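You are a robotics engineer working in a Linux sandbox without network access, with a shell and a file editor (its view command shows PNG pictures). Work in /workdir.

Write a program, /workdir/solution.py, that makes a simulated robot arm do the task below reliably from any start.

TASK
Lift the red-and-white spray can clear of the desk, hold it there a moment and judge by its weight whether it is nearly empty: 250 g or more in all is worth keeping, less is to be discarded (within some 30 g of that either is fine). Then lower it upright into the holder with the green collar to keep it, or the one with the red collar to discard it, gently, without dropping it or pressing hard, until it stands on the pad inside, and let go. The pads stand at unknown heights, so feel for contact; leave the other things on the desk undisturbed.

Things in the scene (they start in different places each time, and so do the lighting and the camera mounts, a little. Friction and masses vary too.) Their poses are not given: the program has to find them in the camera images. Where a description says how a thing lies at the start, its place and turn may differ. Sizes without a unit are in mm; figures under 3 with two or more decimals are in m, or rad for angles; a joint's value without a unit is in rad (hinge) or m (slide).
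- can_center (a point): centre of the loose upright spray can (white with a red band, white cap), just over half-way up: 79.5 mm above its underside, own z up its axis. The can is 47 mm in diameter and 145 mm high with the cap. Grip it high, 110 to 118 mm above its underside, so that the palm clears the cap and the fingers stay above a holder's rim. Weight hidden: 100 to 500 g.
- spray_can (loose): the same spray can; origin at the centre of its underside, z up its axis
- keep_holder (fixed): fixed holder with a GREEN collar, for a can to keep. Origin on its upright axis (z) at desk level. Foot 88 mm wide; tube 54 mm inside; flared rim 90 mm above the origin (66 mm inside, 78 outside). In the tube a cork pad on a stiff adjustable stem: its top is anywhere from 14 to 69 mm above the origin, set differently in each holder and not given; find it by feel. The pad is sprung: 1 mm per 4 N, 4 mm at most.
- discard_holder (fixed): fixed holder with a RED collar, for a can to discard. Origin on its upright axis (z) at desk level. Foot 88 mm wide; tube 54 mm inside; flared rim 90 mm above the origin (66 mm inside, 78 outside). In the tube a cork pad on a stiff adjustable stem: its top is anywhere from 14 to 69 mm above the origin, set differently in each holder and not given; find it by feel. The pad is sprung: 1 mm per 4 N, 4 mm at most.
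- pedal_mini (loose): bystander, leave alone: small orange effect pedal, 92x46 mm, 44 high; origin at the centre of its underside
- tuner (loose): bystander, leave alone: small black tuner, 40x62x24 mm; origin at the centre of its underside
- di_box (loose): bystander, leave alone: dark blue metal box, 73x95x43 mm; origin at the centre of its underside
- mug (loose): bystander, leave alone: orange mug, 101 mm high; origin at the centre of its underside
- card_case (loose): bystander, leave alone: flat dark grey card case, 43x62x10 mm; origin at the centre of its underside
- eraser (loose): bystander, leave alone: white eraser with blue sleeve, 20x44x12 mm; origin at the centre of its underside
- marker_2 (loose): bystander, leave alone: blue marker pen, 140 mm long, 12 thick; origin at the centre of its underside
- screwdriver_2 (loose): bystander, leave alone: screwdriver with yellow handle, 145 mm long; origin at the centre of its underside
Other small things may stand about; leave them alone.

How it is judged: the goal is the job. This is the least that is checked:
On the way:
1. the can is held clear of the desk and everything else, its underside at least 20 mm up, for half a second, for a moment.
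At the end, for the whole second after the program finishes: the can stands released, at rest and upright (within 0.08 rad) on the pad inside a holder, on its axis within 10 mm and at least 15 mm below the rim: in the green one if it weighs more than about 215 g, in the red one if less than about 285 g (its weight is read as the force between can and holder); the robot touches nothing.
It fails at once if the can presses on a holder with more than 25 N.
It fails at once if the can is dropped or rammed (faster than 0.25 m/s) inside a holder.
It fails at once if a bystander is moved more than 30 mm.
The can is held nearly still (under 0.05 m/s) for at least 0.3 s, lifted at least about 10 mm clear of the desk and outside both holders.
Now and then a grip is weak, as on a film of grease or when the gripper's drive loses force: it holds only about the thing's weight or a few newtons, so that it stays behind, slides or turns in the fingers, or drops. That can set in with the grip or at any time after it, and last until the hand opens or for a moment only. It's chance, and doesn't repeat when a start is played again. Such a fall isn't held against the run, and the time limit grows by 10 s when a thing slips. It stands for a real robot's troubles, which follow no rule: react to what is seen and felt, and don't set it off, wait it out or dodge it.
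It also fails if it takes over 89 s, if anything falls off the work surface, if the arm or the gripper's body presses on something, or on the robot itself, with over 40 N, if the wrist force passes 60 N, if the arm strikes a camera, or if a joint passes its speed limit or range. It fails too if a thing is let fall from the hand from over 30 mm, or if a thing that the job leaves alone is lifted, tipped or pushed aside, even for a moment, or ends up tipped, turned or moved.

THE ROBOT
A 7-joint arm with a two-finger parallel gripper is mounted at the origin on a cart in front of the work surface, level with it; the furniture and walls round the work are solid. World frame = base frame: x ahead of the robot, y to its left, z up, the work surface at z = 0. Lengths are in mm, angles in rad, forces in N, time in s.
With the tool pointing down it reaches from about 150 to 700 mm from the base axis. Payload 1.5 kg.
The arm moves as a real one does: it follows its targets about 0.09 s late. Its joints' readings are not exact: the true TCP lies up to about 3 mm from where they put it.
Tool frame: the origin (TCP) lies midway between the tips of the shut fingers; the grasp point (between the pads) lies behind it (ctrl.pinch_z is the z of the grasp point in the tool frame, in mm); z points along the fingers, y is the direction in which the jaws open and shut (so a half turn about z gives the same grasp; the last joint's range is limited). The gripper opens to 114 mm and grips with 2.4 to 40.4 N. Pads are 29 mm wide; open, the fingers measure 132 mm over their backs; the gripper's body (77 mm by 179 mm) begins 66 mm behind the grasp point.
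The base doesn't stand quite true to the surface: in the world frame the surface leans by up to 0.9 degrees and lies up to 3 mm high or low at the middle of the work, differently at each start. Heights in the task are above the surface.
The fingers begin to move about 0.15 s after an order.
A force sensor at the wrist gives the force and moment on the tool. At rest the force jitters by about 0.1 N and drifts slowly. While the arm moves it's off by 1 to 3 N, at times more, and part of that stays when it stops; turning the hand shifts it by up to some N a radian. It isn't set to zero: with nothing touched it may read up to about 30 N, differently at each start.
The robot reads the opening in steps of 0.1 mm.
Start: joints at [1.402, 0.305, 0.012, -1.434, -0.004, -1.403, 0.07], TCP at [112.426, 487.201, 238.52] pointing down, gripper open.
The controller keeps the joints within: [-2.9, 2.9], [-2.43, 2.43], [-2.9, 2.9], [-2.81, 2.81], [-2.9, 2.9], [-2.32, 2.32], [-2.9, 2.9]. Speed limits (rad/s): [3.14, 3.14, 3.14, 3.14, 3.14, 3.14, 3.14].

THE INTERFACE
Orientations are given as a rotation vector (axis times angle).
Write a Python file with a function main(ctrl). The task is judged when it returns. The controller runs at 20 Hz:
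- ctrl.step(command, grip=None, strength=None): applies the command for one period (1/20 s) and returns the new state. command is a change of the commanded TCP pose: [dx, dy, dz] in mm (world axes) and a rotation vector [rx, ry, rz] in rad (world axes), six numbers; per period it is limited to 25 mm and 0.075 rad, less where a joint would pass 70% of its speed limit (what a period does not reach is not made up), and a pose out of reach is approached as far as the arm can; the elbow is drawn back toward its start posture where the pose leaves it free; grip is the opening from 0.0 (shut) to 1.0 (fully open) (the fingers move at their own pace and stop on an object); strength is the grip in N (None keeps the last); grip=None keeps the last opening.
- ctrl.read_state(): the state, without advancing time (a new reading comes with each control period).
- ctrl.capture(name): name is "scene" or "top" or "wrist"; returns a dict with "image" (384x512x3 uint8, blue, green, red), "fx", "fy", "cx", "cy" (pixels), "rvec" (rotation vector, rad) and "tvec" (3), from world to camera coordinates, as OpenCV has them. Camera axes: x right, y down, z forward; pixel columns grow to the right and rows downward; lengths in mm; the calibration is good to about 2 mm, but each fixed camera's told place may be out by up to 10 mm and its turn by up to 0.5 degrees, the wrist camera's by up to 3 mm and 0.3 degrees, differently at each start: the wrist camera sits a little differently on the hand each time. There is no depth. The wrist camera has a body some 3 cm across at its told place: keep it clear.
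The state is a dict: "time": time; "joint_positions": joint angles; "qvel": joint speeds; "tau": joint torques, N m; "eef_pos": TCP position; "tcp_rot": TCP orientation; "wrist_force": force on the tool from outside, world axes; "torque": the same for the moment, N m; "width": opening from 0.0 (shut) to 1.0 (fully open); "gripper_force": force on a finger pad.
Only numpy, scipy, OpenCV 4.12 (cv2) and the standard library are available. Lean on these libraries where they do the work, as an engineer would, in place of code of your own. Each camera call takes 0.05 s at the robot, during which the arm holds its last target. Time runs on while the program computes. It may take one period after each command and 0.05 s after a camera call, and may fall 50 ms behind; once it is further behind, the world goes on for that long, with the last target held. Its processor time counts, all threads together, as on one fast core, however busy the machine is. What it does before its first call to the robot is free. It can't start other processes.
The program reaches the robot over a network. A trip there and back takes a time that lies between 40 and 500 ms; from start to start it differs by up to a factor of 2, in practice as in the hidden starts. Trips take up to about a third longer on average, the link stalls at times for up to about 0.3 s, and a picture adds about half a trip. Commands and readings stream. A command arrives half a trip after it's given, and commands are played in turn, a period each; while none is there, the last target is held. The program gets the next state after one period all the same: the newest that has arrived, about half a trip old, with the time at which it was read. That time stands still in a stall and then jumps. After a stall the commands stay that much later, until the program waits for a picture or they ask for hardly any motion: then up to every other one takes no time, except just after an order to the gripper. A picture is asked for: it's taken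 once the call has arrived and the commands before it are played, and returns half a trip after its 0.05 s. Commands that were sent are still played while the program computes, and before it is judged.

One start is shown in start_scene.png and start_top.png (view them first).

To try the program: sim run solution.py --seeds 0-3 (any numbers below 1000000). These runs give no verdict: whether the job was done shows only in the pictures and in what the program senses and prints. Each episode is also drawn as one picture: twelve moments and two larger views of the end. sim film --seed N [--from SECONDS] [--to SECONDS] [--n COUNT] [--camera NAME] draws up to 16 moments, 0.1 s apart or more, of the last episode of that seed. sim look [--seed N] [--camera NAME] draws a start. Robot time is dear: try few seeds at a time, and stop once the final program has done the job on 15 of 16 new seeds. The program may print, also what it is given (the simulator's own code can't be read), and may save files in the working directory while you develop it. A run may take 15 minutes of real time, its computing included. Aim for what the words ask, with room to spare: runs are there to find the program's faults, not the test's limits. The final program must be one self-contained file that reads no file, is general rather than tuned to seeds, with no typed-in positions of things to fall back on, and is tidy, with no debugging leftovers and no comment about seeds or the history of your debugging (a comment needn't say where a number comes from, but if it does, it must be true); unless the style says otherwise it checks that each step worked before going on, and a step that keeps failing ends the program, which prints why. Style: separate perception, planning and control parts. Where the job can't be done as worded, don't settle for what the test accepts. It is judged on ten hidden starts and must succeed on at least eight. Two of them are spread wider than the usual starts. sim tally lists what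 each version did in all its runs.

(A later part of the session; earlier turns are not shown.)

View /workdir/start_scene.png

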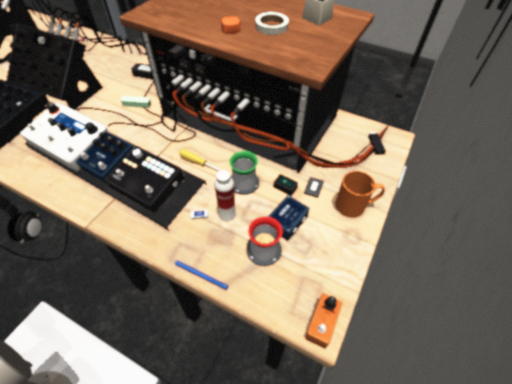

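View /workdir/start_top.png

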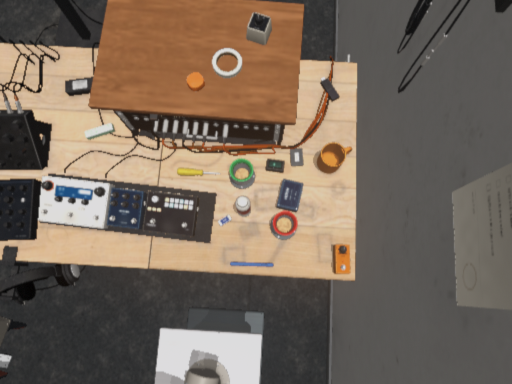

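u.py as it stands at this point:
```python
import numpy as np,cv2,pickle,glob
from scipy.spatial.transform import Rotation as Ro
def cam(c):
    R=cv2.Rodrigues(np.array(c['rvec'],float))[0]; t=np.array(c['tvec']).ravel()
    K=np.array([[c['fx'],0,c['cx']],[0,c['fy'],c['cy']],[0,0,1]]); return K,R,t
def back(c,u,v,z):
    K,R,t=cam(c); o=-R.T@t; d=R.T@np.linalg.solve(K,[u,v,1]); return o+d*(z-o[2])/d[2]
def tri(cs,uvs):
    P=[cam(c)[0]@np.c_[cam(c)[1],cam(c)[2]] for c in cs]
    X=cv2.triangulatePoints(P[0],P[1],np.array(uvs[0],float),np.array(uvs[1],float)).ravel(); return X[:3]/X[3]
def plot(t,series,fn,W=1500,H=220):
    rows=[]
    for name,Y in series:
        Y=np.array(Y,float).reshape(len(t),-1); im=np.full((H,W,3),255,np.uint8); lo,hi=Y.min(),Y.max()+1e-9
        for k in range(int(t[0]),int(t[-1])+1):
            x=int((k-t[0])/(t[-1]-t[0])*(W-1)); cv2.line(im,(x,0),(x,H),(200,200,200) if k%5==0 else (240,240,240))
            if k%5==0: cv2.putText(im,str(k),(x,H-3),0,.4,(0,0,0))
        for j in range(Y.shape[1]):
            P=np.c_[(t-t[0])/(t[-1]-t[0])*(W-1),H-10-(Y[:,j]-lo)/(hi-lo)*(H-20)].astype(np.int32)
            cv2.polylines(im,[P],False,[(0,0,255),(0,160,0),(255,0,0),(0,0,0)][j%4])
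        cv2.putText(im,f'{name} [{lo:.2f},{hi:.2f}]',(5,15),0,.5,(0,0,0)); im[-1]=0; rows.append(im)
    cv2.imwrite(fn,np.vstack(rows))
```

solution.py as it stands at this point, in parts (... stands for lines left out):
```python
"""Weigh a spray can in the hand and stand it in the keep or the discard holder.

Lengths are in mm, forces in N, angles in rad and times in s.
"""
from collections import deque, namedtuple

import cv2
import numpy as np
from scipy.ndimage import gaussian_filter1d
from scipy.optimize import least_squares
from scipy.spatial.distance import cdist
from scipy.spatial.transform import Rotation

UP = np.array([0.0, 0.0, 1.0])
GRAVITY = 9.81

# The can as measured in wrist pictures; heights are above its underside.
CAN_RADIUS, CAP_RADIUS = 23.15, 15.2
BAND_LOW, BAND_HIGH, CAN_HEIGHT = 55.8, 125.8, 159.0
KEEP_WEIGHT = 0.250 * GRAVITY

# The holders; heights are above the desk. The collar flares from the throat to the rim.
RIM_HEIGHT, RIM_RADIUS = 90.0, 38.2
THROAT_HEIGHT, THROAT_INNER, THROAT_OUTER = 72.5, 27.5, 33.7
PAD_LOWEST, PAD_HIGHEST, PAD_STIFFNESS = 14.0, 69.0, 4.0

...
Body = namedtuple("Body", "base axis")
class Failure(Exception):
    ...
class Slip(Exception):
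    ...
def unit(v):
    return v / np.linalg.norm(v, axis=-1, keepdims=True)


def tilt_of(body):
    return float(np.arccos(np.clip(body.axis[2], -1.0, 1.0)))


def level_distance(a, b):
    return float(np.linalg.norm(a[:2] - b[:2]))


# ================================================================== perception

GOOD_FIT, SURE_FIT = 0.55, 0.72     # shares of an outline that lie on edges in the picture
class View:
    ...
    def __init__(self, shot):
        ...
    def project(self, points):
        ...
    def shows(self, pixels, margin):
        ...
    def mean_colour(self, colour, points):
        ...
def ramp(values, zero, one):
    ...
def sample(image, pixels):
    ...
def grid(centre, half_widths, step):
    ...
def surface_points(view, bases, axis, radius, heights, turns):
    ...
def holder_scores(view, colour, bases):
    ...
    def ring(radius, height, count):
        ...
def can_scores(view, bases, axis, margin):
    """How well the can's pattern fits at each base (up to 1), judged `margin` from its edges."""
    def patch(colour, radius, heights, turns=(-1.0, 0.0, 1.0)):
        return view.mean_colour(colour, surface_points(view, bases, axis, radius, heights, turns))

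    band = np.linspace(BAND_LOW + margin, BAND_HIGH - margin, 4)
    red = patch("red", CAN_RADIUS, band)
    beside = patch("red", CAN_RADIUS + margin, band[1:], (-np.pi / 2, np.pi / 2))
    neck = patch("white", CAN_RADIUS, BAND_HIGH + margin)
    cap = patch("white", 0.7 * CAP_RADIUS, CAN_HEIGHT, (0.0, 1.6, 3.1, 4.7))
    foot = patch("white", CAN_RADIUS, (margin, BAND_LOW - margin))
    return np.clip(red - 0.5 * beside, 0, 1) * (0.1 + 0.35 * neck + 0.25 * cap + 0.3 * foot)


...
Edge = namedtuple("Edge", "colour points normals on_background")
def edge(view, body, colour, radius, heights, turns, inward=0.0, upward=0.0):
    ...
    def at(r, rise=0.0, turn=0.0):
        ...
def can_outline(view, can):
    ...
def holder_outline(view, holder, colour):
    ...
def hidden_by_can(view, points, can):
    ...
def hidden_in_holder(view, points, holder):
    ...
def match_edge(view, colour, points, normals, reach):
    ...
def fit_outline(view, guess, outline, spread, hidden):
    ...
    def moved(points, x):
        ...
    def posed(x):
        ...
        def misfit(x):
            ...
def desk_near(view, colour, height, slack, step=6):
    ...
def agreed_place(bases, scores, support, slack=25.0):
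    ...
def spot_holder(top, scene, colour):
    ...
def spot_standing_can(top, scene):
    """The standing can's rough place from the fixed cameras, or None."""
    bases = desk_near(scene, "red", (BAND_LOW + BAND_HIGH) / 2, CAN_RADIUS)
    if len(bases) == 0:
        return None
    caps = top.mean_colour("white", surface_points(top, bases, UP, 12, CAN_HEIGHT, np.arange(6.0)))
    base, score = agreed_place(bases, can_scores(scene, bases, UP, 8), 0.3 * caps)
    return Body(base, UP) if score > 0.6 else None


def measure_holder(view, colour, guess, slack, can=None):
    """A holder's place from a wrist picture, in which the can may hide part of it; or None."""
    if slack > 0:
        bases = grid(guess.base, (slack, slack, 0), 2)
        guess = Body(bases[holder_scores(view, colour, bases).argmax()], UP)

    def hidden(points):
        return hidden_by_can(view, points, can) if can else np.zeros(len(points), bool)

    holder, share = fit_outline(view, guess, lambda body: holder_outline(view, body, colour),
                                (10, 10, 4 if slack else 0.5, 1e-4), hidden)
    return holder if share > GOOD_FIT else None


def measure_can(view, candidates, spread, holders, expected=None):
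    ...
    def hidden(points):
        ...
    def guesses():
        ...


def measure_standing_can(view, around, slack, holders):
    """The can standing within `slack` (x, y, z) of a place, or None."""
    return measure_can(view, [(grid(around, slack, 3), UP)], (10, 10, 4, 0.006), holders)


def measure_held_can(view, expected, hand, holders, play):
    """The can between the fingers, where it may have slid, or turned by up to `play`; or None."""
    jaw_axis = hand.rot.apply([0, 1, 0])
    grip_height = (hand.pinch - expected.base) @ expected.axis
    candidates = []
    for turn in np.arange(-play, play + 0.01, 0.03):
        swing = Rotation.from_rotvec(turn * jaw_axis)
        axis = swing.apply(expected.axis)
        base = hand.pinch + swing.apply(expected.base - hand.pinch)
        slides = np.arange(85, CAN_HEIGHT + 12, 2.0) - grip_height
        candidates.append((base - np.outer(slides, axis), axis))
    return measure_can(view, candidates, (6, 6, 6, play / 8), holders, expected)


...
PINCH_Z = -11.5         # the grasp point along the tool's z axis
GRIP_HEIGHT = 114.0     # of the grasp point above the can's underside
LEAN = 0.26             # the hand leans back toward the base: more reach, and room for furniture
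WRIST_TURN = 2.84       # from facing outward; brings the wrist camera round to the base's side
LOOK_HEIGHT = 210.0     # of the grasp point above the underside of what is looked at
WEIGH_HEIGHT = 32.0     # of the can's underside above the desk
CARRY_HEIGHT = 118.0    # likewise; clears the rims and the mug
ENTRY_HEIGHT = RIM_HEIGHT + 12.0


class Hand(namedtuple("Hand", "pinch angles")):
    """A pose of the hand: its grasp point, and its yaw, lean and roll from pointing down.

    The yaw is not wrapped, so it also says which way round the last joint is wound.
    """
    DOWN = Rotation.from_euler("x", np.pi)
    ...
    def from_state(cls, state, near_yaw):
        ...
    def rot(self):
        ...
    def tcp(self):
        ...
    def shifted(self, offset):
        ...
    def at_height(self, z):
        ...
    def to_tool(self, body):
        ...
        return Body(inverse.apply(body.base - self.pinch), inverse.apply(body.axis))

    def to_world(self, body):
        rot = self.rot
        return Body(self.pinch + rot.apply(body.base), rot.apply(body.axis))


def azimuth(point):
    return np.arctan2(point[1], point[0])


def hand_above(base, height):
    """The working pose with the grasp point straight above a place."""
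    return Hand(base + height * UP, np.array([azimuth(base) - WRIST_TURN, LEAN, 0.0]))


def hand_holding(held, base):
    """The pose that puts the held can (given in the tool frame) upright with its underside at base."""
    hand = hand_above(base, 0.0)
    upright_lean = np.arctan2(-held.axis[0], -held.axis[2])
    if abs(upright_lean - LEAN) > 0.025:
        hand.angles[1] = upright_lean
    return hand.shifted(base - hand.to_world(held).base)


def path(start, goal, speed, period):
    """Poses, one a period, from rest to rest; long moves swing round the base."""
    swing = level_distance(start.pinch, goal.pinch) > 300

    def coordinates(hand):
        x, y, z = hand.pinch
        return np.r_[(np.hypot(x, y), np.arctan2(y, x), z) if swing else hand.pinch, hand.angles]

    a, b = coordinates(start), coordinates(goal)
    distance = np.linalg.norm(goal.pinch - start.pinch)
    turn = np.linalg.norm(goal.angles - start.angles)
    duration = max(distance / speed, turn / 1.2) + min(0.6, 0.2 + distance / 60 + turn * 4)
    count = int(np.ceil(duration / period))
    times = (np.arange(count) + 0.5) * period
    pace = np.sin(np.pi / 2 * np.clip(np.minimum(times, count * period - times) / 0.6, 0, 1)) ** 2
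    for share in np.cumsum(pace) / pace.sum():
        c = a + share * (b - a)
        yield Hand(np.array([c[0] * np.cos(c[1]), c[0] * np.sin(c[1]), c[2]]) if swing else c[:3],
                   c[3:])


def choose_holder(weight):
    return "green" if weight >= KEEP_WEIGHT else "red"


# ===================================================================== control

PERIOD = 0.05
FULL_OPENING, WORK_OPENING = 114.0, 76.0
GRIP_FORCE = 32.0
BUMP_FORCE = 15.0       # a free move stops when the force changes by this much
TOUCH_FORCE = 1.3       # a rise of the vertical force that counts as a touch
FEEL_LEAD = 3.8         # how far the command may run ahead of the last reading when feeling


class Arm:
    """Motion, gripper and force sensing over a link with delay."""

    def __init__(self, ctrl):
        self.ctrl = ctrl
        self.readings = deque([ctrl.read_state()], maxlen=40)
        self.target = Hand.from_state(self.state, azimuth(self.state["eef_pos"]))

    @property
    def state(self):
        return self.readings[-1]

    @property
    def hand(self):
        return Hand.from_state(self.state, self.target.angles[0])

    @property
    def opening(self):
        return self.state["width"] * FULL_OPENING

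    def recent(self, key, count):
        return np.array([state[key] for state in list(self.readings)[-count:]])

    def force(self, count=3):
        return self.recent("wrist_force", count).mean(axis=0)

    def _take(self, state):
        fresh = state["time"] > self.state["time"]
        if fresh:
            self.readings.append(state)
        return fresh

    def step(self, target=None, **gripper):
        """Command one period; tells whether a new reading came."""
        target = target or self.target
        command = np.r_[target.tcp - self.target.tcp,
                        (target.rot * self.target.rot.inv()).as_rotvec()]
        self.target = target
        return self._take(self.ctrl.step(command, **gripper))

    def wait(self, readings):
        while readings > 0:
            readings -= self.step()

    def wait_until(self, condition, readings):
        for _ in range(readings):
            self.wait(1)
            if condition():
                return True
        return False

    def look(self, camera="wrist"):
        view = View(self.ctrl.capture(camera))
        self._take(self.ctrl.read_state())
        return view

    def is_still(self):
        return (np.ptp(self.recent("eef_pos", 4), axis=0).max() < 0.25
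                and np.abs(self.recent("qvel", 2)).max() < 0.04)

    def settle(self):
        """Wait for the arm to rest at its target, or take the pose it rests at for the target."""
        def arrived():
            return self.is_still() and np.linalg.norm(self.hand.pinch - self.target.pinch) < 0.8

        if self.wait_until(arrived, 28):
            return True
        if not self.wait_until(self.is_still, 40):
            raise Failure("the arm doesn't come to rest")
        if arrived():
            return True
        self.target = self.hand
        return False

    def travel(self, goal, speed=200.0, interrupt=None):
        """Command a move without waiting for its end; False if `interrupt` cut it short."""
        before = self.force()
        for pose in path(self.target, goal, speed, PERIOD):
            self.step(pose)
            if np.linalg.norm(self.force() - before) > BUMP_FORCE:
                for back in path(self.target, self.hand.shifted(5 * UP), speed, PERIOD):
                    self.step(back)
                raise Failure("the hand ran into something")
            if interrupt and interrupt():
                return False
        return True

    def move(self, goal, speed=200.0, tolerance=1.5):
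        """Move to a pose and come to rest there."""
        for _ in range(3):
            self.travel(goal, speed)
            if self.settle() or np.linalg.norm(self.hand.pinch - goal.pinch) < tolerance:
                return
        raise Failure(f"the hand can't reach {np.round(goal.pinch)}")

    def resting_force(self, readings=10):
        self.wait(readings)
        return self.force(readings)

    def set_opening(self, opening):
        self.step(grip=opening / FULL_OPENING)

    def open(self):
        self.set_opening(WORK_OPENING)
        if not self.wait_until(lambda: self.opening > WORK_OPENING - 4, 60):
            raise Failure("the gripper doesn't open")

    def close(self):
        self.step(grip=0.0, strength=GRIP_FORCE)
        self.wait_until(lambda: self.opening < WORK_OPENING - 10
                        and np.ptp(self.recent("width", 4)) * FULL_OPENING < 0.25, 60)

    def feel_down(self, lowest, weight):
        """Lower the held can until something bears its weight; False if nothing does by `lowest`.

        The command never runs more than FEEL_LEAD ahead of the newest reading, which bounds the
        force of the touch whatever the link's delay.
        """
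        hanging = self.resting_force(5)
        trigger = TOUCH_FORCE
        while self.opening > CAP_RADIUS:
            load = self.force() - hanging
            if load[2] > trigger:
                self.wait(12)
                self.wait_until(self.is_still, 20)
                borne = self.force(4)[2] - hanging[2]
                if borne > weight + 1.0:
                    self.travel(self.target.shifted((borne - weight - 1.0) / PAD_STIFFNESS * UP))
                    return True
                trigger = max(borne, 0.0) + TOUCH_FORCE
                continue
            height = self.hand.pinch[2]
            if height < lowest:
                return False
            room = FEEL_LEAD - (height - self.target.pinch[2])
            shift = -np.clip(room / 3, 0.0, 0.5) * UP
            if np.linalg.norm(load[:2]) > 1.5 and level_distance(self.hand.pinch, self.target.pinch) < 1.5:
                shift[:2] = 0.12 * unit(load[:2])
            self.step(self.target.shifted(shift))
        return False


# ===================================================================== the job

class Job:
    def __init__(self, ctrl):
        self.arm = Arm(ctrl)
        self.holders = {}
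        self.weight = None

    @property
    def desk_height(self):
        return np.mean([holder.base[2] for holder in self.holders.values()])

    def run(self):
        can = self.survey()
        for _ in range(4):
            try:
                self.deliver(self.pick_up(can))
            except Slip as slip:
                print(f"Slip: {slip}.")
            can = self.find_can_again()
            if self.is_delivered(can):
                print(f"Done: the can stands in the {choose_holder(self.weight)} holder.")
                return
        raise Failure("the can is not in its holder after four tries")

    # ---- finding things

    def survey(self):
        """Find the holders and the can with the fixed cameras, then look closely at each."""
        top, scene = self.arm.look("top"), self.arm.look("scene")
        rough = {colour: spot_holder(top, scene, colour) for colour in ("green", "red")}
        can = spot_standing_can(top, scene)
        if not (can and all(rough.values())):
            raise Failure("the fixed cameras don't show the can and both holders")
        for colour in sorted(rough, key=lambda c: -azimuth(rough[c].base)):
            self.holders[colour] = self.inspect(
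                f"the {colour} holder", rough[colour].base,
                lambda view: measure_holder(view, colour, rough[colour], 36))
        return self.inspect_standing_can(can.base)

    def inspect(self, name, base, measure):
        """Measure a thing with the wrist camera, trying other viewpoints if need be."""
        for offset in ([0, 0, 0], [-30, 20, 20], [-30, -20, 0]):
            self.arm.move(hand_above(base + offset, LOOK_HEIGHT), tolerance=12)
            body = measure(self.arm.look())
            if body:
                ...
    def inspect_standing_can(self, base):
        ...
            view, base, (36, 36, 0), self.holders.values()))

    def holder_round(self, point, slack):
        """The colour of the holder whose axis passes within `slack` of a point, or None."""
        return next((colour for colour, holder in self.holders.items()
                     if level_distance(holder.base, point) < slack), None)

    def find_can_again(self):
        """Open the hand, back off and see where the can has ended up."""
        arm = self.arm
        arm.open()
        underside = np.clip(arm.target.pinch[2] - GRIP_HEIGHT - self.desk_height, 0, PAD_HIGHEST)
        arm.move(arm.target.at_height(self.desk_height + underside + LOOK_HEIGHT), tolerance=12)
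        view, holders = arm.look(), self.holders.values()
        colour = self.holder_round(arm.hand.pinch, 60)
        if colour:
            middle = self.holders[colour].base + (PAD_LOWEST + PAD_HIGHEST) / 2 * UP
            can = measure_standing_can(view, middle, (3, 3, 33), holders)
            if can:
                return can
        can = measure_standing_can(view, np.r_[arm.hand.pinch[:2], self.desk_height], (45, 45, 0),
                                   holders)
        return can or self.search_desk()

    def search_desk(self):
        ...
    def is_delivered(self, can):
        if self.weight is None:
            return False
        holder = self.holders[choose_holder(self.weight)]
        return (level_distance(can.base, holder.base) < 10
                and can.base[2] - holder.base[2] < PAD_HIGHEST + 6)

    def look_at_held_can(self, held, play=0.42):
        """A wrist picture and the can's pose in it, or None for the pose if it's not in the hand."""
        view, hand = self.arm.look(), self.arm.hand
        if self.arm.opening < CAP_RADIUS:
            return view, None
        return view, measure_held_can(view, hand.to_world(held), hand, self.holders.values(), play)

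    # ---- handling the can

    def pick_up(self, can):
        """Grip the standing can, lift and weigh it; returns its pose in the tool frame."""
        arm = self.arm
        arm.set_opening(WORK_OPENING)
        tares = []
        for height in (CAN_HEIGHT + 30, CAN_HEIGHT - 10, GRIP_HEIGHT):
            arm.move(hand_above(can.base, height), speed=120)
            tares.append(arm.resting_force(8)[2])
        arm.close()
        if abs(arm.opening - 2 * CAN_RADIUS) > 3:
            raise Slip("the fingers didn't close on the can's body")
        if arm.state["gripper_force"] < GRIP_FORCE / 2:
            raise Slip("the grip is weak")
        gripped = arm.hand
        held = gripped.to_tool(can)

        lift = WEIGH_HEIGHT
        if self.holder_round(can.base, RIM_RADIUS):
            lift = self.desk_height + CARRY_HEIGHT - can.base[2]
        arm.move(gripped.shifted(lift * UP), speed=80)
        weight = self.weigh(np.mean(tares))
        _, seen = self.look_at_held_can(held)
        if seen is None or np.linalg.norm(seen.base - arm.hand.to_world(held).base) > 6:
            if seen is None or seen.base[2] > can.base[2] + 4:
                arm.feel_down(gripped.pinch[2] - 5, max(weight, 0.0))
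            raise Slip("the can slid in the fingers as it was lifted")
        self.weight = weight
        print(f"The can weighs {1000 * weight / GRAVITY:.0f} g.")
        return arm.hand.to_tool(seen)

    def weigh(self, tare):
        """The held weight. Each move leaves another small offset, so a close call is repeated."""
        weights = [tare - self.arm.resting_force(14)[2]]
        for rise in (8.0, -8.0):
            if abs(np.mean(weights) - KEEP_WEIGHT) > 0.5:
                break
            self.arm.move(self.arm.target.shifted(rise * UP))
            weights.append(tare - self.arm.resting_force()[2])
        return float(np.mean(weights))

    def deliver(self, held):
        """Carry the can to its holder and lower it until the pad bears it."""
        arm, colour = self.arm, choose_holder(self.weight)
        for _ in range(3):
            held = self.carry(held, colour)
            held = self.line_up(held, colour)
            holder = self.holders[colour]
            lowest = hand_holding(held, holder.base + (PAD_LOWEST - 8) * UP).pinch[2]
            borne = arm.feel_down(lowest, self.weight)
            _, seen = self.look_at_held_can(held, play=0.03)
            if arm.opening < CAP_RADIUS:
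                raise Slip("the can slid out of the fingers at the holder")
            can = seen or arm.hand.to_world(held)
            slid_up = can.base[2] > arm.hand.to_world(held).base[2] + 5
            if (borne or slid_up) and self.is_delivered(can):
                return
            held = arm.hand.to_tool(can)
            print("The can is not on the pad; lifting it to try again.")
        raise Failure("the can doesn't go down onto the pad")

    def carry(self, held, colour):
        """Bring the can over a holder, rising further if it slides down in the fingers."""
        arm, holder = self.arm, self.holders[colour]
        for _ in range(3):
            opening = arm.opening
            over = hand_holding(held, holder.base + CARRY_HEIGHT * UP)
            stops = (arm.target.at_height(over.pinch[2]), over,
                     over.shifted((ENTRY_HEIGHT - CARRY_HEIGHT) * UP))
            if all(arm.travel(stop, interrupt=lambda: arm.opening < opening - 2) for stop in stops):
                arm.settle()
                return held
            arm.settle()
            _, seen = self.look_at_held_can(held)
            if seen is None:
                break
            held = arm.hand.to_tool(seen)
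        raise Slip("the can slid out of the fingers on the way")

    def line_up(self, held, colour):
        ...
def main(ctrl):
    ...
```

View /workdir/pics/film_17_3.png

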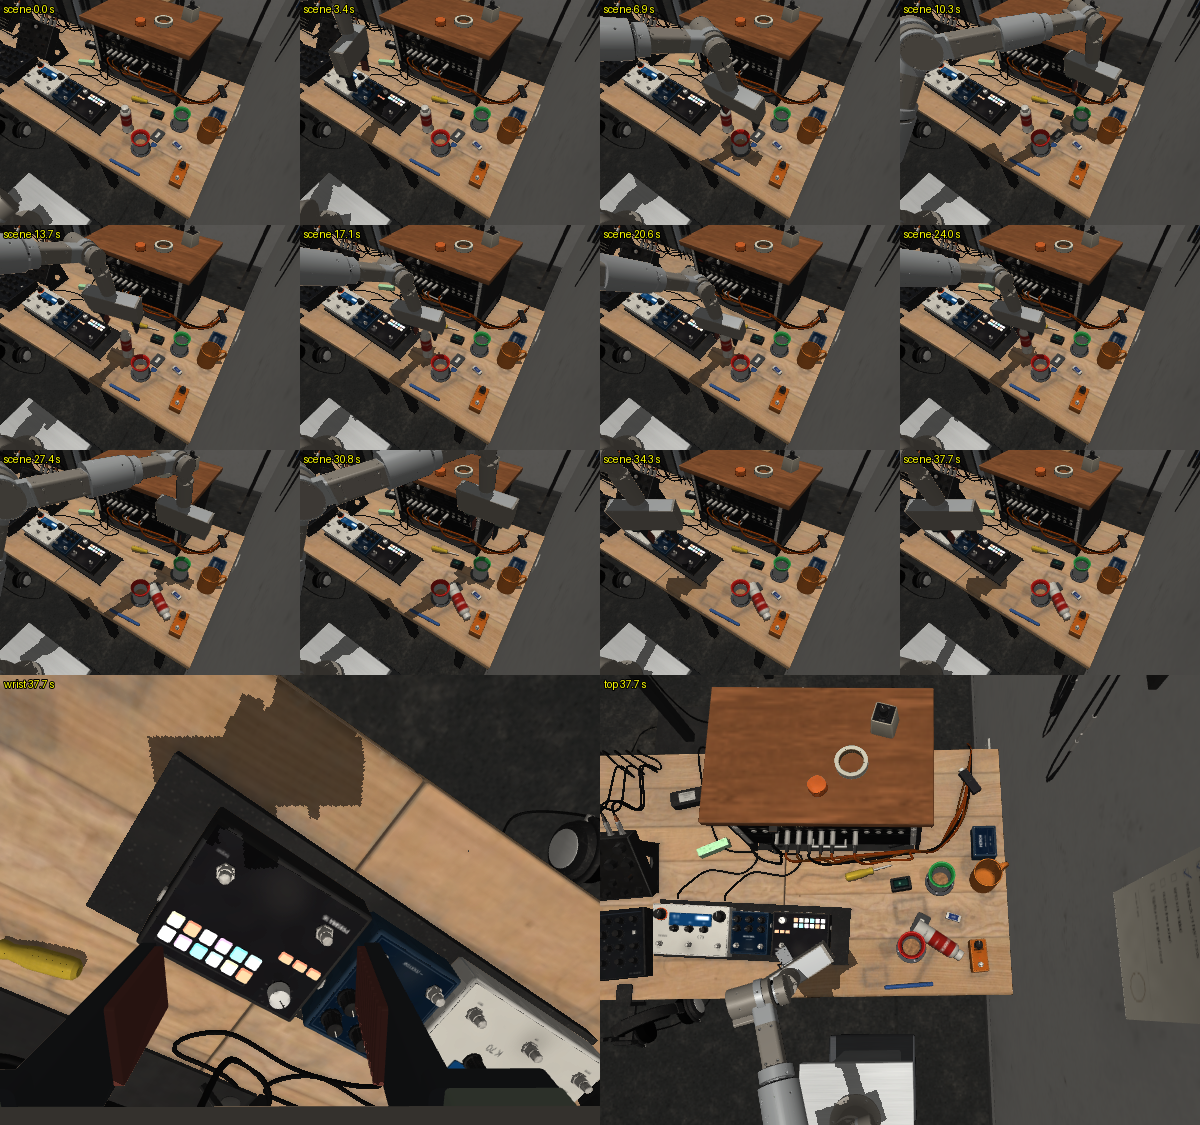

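```bash
cd /workdir; python3 - <<'E'
s=open('solution.py').read()
def sub(a,b):
    global s
    assert a in s,a
    s=s.replace(a,b)
def rep(a,b,new):
    global s
    i=s.index(a);j=s.index(b,i);s=s[:i]+new+s[j:]
sub('''KEEP_WEIGHT =''','''BAND_MIDDLE = (BAND_LOW + BAND_HIGH) / 2
KEEP_WEIGHT =''')
sub('desk_near(scene, "red", (BAND_LOW + BAND_HIGH) / 2, CAN_RADIUS)','desk_near(scene, "red", BAND_MIDDLE, CAN_RADIUS)')
sub('''def level_distance''','''def level_direction(heading):
    return np.array([np.cos(heading), np.sin(heading), 0.0])


def azimuth(point):
    return np.arctan2(point[1], point[0])


def level_distance''')
sub('''def azimuth(point):
    return np.arctan2(point[1], point[0])


def hand_above''','def hand_above')
sub("0.7 * CAP_RADIUS, CAN_HEIGHT, (","0.7 * CAP_RADIUS, CAN_HEIGHT - 4, (")
sub('''def measure_holder(''','''def lying_poses(middles, headings):
    """(bases, axis) pairs of a can that lies with the middle of its band at each of `middles`."""
    return [(middles - BAND_MIDDLE * axis, axis) for axis in map(level_direction, headings)]


def spot_lying_can(top):
    """The lying can's rough pose from the top camera, or None."""
    middles = desk_near(top, "red", CAN_RADIUS, 8) + CAN_RADIUS * UP
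    if len(middles) == 0:
        return None
    scored = [(can_scores(top, bases, axis, 9), bases, axis)
              for bases, axis in lying_poses(middles, np.arange(0, 2 * np.pi, 0.2))]
    scores, bases, axis = max(scored, key=lambda entry: entry[0].max())
    return Body(bases[scores.argmax()], axis) if scores.max() > 0.5 else None


def measure_holder(''')
sub('''def measure_held_can(''','''def measure_lying_can(view, guess, holders):
    """The can lying near a guess, either way round; or None."""
    middles = grid(guess.base + BAND_MIDDLE * guess.axis, (36, 36, 0), 4)
    headings = azimuth(guess.axis) + np.add.outer((0, np.pi), np.linspace(-0.3, 0.3, 7)).ravel()
    return measure_can(view, lying_poses(middles, headings), (10, 10, 8, 0.1), holders)


def measure_held_can(''')
sub('''def path(start''','''def hand_hull():
    """Points on the half-open fingers, the body, the camera and the wrist, in the tool frame."""
    side = NARROW_OPENING / 2 + 10
    fingers = [(x, y, z) for x in (-15, 0, 15) for y in (-side, side) for z in (11, -15, -40)]
    body = grid(np.array([0.0, 0.0, -116.0]), (39, 91, 52), 13)
    camera = grid(np.array([79.0, 16.0, -152.0]), (15, 15, 15), 15)
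    wrist = grid(np.array([0.0, 0.0, -308.0]), (50, 50, 0), 50)
    return np.vstack([fingers, body, camera, wrist])


def crowding(hand, holders, room):
    """A cost for how near a pose comes to a holder and how far it juts out of the known room."""
    points = hand.pinch + hand.rot.apply(hand_hull())
    nearest = min(np.linalg.norm(points[points[:, 2] < holder.base[2] + RIM_HEIGHT + 4, :2]
                                 - holder.base[:2], axis=1).min(initial=np.inf) for holder in holders)
    jutting = np.maximum(room[0] - points[:, :2], points[:, :2] - room[1]).max()
    return 20 * max(RIM_RADIUS + 6 - nearest, 0) + 0.4 * max(jutting, 0)


def plan_righting(can, place, holders, room):
    """Poses to grip a lying can, leaning toward its cap, and to stand it on `place`.

    The hand turns a quarter turn about the jaws' axis in between, so it then leans the other way.
    """
    grips = []
    for sign, lean, height in product((1, -1), (0.55, 0.35, 0.15), (GRIP_HEIGHT, 125, 100)):
        pinch = can.base + height * can.axis + 3 * UP
        turn = (azimuth(sign * can.axis) - azimuth(pinch) + np.pi) % (2 * np.pi) - np.pi
        if abs(turn) < WRIST_TURN - 0.2:
            hand = Hand(pinch, np.array([azimuth(pinch) + turn, sign * lean, 0.0]))
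            preference = 50 * (0.55 - lean) + abs(height - GRIP_HEIGHT) + 10 * (sign < 0)
            grips.append((crowding(hand, holders, room) + preference, hand))
    grip = min(grips, key=lambda entry: entry[0])[1]

    held = grip.to_tool(can)
    lean = upright_lean(held)
    stands = []
    for bearing in (2.1, 1.8, 2.4, 1.5):      # where the hand leans to, from straight outward
        yaw = azimuth(place) + bearing - np.pi * (lean < 0)
        hand = Hand(place, np.array([yaw, lean, 0.0]))
        stands.append(hand.shifted(place - hand.to_world(held).base))
    return grip, min(stands, key=lambda hand: crowding(hand, holders, room))


def path(start''')
rep("def hand_holding","def hand_hull",'''def upright_lean(held):
    """The hand's lean at which the held can, given in the tool frame, is upright."""
    return np.arctan2(-held.axis[0], -held.axis[2])


def hand_holding(held, base):
    """The working pose that puts the held can upright with its underside at `base`."""
    hand = hand_above(base, 0.0)
    if abs(upright_lean(held) - LEAN) > 0.025:
        hand.angles[1] = upright_lean(held)
    return hand.shifted(base - hand.to_world(held).base)


''')
sub("from collections import deque, namedtuple\n","from collections import deque, namedtuple\nfrom itertools import product\n")
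sub("FULL_OPENING, WORK_OPENING = 114.0, 76.0\n","")
sub("ENTRY_HEIGHT = RIM_HEIGHT + 12.0\n","ENTRY_HEIGHT = RIM_HEIGHT + 12.0\nFULL_OPENING, WORK_OPENING, NARROW_OPENING = 114.0, 76.0, 64.0\n")
sub("self.opening < WORK_OPENING - 10","self.opening < NARROW_OPENING - 8")
sub('''    def close(self):
''','''    def grip_can(self):
''')
sub('''* FULL_OPENING < 0.25, 60)
''','''* FULL_OPENING < 0.25, 60)
        if abs(self.opening - 2 * CAN_RADIUS) > 3:
            raise Slip("the fingers didn't close on the can's body")
        if self.state["gripper_force"] < GRIP_FORCE / 2:
            raise Slip("the grip is weak")
''')
sub("speed=200.0","speed=FREE_SPEED")
sub("GRIP_FORCE = 32.0\n","FREE_SPEED, CARRY_SPEED, CLOSE_SPEED = 260.0, 180.0, 100.0\nGRIP_FORCE = 32.0\n")
rep("class Job:","    # ---- finding things",'''class Job:
    """The steps of the job, each checked, and what has been found out so far."""

    def __init__(self, ctrl):
        self.arm = Arm(ctrl)
        self.start = self.arm.hand.pinch
        self.holders = {}
        self.can_place = None
        self.weight = None

    @property
    def desk_height(self):
        return np.mean([holder.base[2] for holder in self.holders.values()])

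    @property
    def room(self):
        """Corners of the area that the hand has passed over, and so is free of furniture."""
        places = np.array([self.start, self.can_place, *(h.base for h in self.holders.values())])
        return np.minimum(places[:, :2].min(axis=0) - 90, 0), places[:, :2].max(axis=0) + 60

    def run(self):
        can = self.survey()
        self.can_place = can.base
        for _ in range(5):
            try:
                if tilt_of(can) > 0.5:
                    self.stand_up(can)
                else:
                    self.deliver(self.pick_up(can))
            except Slip as slip:
                print(f"Slip: {slip}.")
            can = self.let_go_and_look()
            if self.is_delivered(can):
                print(f"Done: the can stands in the {choose_holder(self.weight)} holder.")
                return
        raise Failure("the can is not in its holder after five tries")

''')
rep("    def find_can_again","    def look_at_held_can",'''    def let_go_and_look(self):
        """Open the hand, back off and see where the can has ended up."""
        arm, holders = self.arm, self.holders.values()
        arm.open()
        below = np.r_[arm.target.pinch[:2], self.desk_height]
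        underside = np.clip(arm.target.pinch[2] - GRIP_HEIGHT - below[2], 0, PAD_HIGHEST)
        arm.travel(arm.target.at_height(below[2] + underside + LOOK_HEIGHT))
        arm.move(hand_above(below, underside + LOOK_HEIGHT), tolerance=12)
        view = arm.look()
        can, colour = None, self.holder_round(below, 60)
        if colour:
            middle = self.holders[colour].base + (PAD_LOWEST + PAD_HIGHEST) / 2 * UP
            can = measure_standing_can(view, middle, (3, 3, 33), holders)
        return can or measure_standing_can(view, below, (45, 45, 0), holders) or self.search_desk()

    def search_desk(self):
        """Swing the arm out of the fixed cameras' way and look for the can all over the desk."""
        arm = self.arm
        bearing = max(azimuth(holder.base) for holder in self.holders.values()) + 0.6
        arm.travel(hand_above(420 * level_direction(bearing), LOOK_HEIGHT + 50))
        top, scene = arm.look("top"), arm.look("scene")
        lying = spot_lying_can(top)
        if lying:
            lying = Body(lying.base + self.desk_height * UP, lying.axis)
            place = lying.base + BAND_MIDDLE * lying.axis - CAN_RADIUS * UP
            return self.inspect("the fallen can", place - 30 * level_direction(azimuth(place)),
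                                lambda view: measure_lying_can(view, lying, self.holders.values()))
        standing = spot_standing_can(top, scene)
        if standing is None:
            raise Failure("the can is nowhere to be seen")
        return self.inspect_standing_can(standing.base)

    def is_delivered(self, can):
        if self.weight is None or tilt_of(can) > 0.08:
            return False
        holder = self.holders[choose_holder(self.weight)]
        return (level_distance(can.base, holder.base) < 10
                and can.base[2] - holder.base[2] < PAD_HIGHEST + 6)

''')
rep("    def pick_up","    def weigh",'''    def pick_up(self, can):
        """Grip and lift the standing can, weighing it if need be; returns its pose in the hand."""
        arm, tares = self.arm, []
        arm.set_opening(WORK_OPENING)
        for height in (CAN_HEIGHT + 30, CAN_HEIGHT - 10, GRIP_HEIGHT):
            if self.weight is None:
                arm.move(hand_above(can.base, height), CLOSE_SPEED)
                tares.append(arm.resting_force(8)[2])
            elif height > CAN_HEIGHT:
                arm.travel(hand_above(can.base, height))
        arm.move(hand_above(can.base, GRIP_HEIGHT), CLOSE_SPEED)
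        arm.grip_can()
        gripped = arm.hand
        held = gripped.to_tool(can)

        lift = WEIGH_HEIGHT
        if self.holder_round(can.base, RIM_RADIUS):
            lift = self.desk_height + CARRY_HEIGHT - can.base[2]
        arm.move(gripped.shifted(lift * UP), CLOSE_SPEED)
        weight = self.weigh(np.mean(tares)) if tares else self.weight
        _, seen = self.look_at_held_can(held)
        if seen is None or np.linalg.norm(seen.base - arm.hand.to_world(held).base) > 6:
            if seen is None or seen.base[2] > can.base[2] + 4:
                arm.feel_down(gripped.pinch[2] - 5, max(weight, 0.0))
            raise Slip("the can slid in the fingers as it was lifted")
        if tares:
            self.weight = weight
            print(f"The can weighs {1000 * weight / GRAVITY:.0f} g.")
        return arm.hand.to_tool(seen)

    def stand_up(self, can):
        """Pick up the fallen can and stand it where it first stood."""
        arm = self.arm
        grip, stand = plan_righting(can, self.can_place, self.holders.values(), self.room)
        high = self.desk_height + CARRY_HEIGHT + GRIP_HEIGHT
        arm.set_opening(NARROW_OPENING)
        arm.travel(grip.at_height(arm.target.pinch[2]))
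        arm.move(grip.shifted(50 * UP), CLOSE_SPEED, tolerance=4)
        before = arm.force()
        if not arm.travel(grip, 30, interrupt=lambda: np.linalg.norm(arm.force() - before) > 4):
            arm.travel(grip.at_height(high), CLOSE_SPEED)
            raise Failure("something is in the way of gripping the fallen can")
        arm.settle()
        arm.grip_can()

        def slipping():
            return arm.opening < 2 * CAN_RADIUS - 4

        for stop in (grip.at_height(high), stand.at_height(high), stand.shifted(12 * UP)):
            if not arm.travel(stop, CARRY_SPEED, interrupt=slipping):
                raise Slip("the can slid out of the fingers as it was stood up")
        arm.settle()
        if not arm.feel_down(stand.pinch[2] - 15, self.weight or 0.0):
            raise Slip("the desk wasn't felt under the can")

''')
sub("if all(arm.travel(stop, interrupt=lambda: arm.opening < opening - 2) for stop in stops):","if all(arm.travel(stop, CARRY_SPEED, lambda: arm.opening < opening - 2) for stop in stops):")
open('solution.py','w').write(s)
E
cat > ik.py <<'E'
from u import *
from solution import *
np.set_printoptions(precision=2,suppress=True,linewidth=200)
sg=np.array([1,1,1,-1,1,-1,1]);AX=np.eye(3)[[2,1,2,1,2,1,2]]*sg[:,None]
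off=np.array([[0,0,201.98],[0,57.66,0],[0,0,438.39],[0,-56.19,0],[0,0,371.77],[0,-34.7,0],[0,0,0]])
def fk(q):
    R=np.eye(3);x=np.zeros(3);P=[];A=[]
    for i in range(7):
        x=x+R@off[i];P.append(x);A.append(R@AX[i]);R=R@cv2.Rodrigues(AX[i]*q[i])[0]
    x=x+R[:,2]*319.31;A=np.array(A);return x,R@np.diag([-1,-1,1]),np.vstack([np.cross(A,x-np.array(P)).T/300,A.T])
q0=np.array([1.402,.305,.012,-1.434,-.004,-1.403,.07]);lim=np.array([2.9,2.43,2.9,2.81,2.9,2.32,2.9])
def track(q,a,b,sp):
    worst=0;m=0;j6=9;v=0
    for h in path(a,b,sp,.05):
        qq=q.copy()
        for k in range(2):
            x,R,J=fk(q);e=np.r_[(h.tcp-x)/300,cv2.Rodrigues(h.rot.as_matrix()@R.T)[0].ravel()];Ji=J.T@np.linalg.inv(J@J.T+1e-4*np.eye(6))
            n=np.zeros(7);n[2]=-.03*q[2];q=np.clip(q+Ji@e+(np.eye(7)-Ji@J)@n,-lim,lim)
        worst=max(worst,np.linalg.norm(fk(q)[0]-h.tcp));m=np.maximum(m,abs(q)/lim);j6=min(j6,abs(q[5]));v=max(v,abs(q-qq).max()*20)
    return q,worst,m,j6,v
H=[Body(np.array([667,-250,0.]),UP),Body(np.array([640,-50,0.]),UP)]
room=(np.array([0,-400]),np.array([727,540]))
x,R,_=fk(q0);print(x);st=Hand.from_state(dict(eef_pos=x,tcp_rot=Ro.from_matrix(R).as_rotvec()),1.3)
for mid,place in (([450,-200,23],[400,-60,0]),([560,-120,23],[590,-290,0]),([420,-330,23],[400,-355,0])):
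  mid=np.array(mid,float);look=hand_above(mid*[1,1,0],210);q1=track(q0,st,look,260)[0]
  for hd in np.arange(0,6.28,.52):
    ax=level_direction(hd);g,s=plan_righting(Body(mid-90*ax,ax),np.array(place,float),H,room)
    seq=[look,g.at_height(210),g,g.at_height(232),s.at_height(232),s,s.at_height(210),hand_above(np.array(place,float),210)];q=q1;W=[]
    for a,b in zip(seq,seq[1:]): q,*w=track(q,a,b,180);W.append(w)
    print(round(hd,1),g.angles[:2],s.angles[:2],'err %.1f'%max(w[0] for w in W),np.max([w[1] for w in W],axis=0),'j6 %.2f v %.1f'%(min(w[2] for w in W),max(w[3] for w in W)),q[4:])
E
python3 ik.py
python3 -c "
from u import *
from solution import *
c=pickle.load(open('d/r_2196226.pkl','rb'))[1];print(spot_lying_can(View(c[-2])))
print([spot_lying_can(View(pickle.load(open(f,'rb'))[1][0])) for f in glob.glob('d/r_*')])"
```

```text
[112.35 487.13 238.41]
0.0 [-0.    0.55] [-1.19 -1.02] err 0.0 [0.21 0.37 0.13 0.83 0.4  0.86 0.98] j6 0.88 v 2.8 [ 0.08 -0.96  2.84]
0.5 [0.52 0.55] [-1.19 -1.02] err 0.0 [0.21 0.33 0.13 0.83 0.4  0.82 0.98] j6 0.79 v 2.9 [ 0.08 -0.96  2.84]
1.0 [1.04 0.55] [-1.19 -1.02] err 0.0 [0.2  0.27 0.18 0.83 0.41 0.8  0.98] j6 0.71 v 3.0 [ 0.08 -0.96  2.84]
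1.6 [1.56 0.55] [-1.19 -1.02] err 0.0 [0.2  0.24 0.27 0.85 0.41 0.78 0.98] j6 0.62 v 3.1 [ 0.08 -0.96  2.84]
2.1 [2.08 0.55] [-1.19 -1.02] err 0.0 [0.26 0.23 0.5  0.87 0.44 0.77 0.98] j6 0.43 v 3.0 [ 0.08 -0.96  2.84]
2.6 [-0.54 -0.55] [1.95 1.02] err 0.0 [0.2  0.26 0.23 0.83 0.4  0.84 0.98] j6 0.00 v 2.2 [ 0.08 -0.96  2.84]
3.1 [-0.02 -0.55] [1.95 1.02] err 0.0 [0.25 0.26 0.13 0.83 0.4  0.84 0.98] j6 0.26 v 2.5 [ 0.08 -0.96  2.84]
3.6 [-2.64  0.55] [-1.19 -1.02] err 0.0 [0.26 0.19 0.13 0.83 0.4  0.62 0.98] j6 0.69 v 2.0 [ 0.08 -0.96  2.84]
4.2 [-2.12  0.55] [-1.19 -1.02] err 0.0 [0.26 0.25 0.13 0.83 0.4  0.62 0.98] j6 0.96 v 1.8 [ 0.08 -0.96  2.84]
4.7 [-1.6   0.35] [-1.19 -1.22] err 0.0 [0.22 0.27 0.13 0.83 0.42 0.68 1.  ] j6 0.96 v 1.5 [ 0.08 -0.96  2.84]
5.2 [-1.08  0.55] [-1.19 -1.02] err 0.0 [0.23 0.35 0.13 0.83 0.4  0.84 0.98] j6 0.96 v 2.1 [ 0.08 -0.96  2.84]
5.7 [-0.56  0.55] [-1.19 -1.02] err 0.0 [0.22 0.38 0.13 0.83 0.4  0.89 0.98] j6 0.96 v 2.5 [ 0.08 -0.96  2.84]
6.2 [-0.04  0.55] [-1.19 -1.02] err 0.0 [0.21 0.37 0.13 0.83 0.4  0.87 0.98] j6 0.89 v 2.8 [ 0.08 -0.96  2.84]
0.0 [-0.    0.15] [-1.2  -1.42] err 0.0 [0.26 0.71 0.48 0.68 0.29 0.78 0.95] j6 0.02 v 3.0 [ 0.2  -1.14  2.76]
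0.5 [0.52 0.15] [-1.2  -1.42] err 0.0 [0.26 0.73 0.5  0.68 0.12 0.78 0.94] j6 0.00 v 2.8 [ 0.26 -1.15  2.72]
1.0 [1.04 0.15] [-1.2  -1.42] err 0.0 [0.26 0.74 0.54 0.69 0.26 0.79 0.93] j6 0.00 v 2.7 [ 0.3  -1.16  2.69]
1.6 [1.56 0.15] [-1.2  -1.42] err 21.2 [0.31 0.37 0.28 0.69 1.   0.81 0.93] j6 0.02 v 2.4 [ 2.9   1.14 -0.22]
2.1 [2.08 0.55] [-1.5  -1.02] err 0.0 [0.18 0.36 0.31 0.7  0.35 0.84 0.97] j6 0.49 v 2.2 [ 0.12 -1.13  2.8 ]
2.6 [-0.54 -0.55] [1.64 1.02] err 1181.8 [1. 1. 1. 1. 1. 1. 1.] j6 0.06 v 103.5 [-2.76 -2.32  1.02]
3.1 [-0.02 -0.55] [1.64 1.02] err 1432.3 [1. 1. 1. 1. 1. 1. 1.] j6 0.08 v 116.0 [ 0.64 -1.25  2.51]
3.6 [-2.64  0.55] [-1.5  -1.02] err 0.0 [0.17 0.35 0.12 0.67 0.41 0.77 0.97] j6 0.55 v 1.8 [ 0.1  -1.13  2.82]
4.2 [-2.12  0.55] [-1.5  -1.02] err 0.0 [0.18 0.35 0.12 0.58 0.4  0.77 0.97] j6 0.94 v 1.6 [ 0.1  -1.13  2.82]
4.7 [-1.6   0.35] [-1.5  -1.22] err 0.0 [0.16 0.37 0.14 0.59 0.46 0.8  0.97] j6 1.05 v 1.3 [ 0.09 -1.13  2.83]
5.2 [ 2.06 -0.55] [1.64 1.02] err 1047.7 [1. 1. 1. 1. 1. 1. 1.] j6 0.48 v 116.0 [-2.9  -2.32  2.9 ]
5.7 [-0.56  0.55] [-1.5  -1.02] err 44.3 [0.19 0.49 0.39 0.58 0.41 1.   0.97] j6 1.04 v 6.2 [ 0.1  -1.13  2.82]
6.2 [-0.04  0.15] [-1.2  -1.42] err 0.0 [0.26 0.7  0.48 0.68 0.3  0.78 0.95] j6 0.03 v 3.0 [ 0.19 -1.14  2.76]
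0.0 [0.   0.55] [-1.77 -1.02] err 0.0 [0.3  0.39 0.13 0.71 0.41 0.88 0.96] j6 0.78 v 2.5 [ 0.12 -1.01  2.8 ]
0.5 [0.52 0.55] [-1.77 -1.02] err 0.0 [0.29 0.34 0.13 0.71 0.42 0.85 0.96] j6 0.70 v 2.7 [ 0.12 -1.01  2.8 ]
1.0 [1.04 0.55] [-1.77 -1.02] err 0.0 [0.29 0.29 0.13 0.71 0.42 0.83 0.96] j6 0.62 v 3.0 [ 0.12 -1.01  2.8 ]
1.6 [1.56 0.55] [-1.77 -1.02] err 0.0 [0.29 0.28 0.13 0.73 0.42 0.81 0.96] j6 0.55 v 3.3 [ 0.12 -1.01  2.8 ]
2.1 [-1.06 -0.55] [1.37 1.02] err 0.0 [0.28 0.4  0.15 0.79 0.53 0.98 0.94] j6 0.10 v 2.1 [ 0.21 -1.02  2.72]
2.6 [-0.54 -0.55] [1.37 1.02] err 0.0 [0.28 0.4  0.13 0.79 0.43 0.98 0.94] j6 0.01 v 1.9 [ 0.21 -1.02  2.72]
3.1 [-3.16  0.55] [-1.77 -1.02] err 0.0 [0.32 0.23 0.13 0.72 0.43 0.67 0.97] j6 0.49 v 1.8 [ 0.11 -1.01  2.8 ]
3.6 [-2.64  0.55] [-1.77 -1.02] err 0.0 [0.34 0.24 0.13 0.71 0.42 0.67 0.97] j6 0.87 v 1.7 [ 0.12 -1.01  2.8 ]
4.2 [-2.12  0.15] [-1.77 -1.42] err 0.0 [0.26 0.34 0.13 0.72 0.49 0.72 0.97] j6 0.96 v 1.2 [ 0.11 -1.    2.81]
4.7 [-1.6   0.15] [-1.77 -1.42] err 0.0 [0.27 0.34 0.13 0.72 0.49 0.72 0.97] j6 1.00 v 1.6 [ 0.11 -1.    2.81]
5.2 [-1.08  0.15] [-1.77 -1.42] err 0.0 [0.27 0.34 0.13 0.72 0.49 0.72 0.97] j6 0.86 v 2.3 [ 0.11 -1.    2.81]
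5.7 [-0.56  0.55] [-1.77 -1.02] err 0.0 [0.31 0.42 0.14 0.71 0.41 0.94 0.96] j6 0.87 v 2.3 [ 0.12 -1.01  2.8 ]
6.2 [-0.04  0.55] [-1.77 -1.02] err 0.0 [0.3  0.39 0.13 0.71 0.41 0.88 0.96] j6 0.79 v 2.5 [ 0.12 -1.01  2.8 ]
Body(base=array([ 539.35084077, -183.28233343,   23.15      ]), axis=array([-0.65364362, -0.7568025 ,  0.        ]))
[None, None, None, None, None, None, None, None, None, None, None, None, None, None, None]
```

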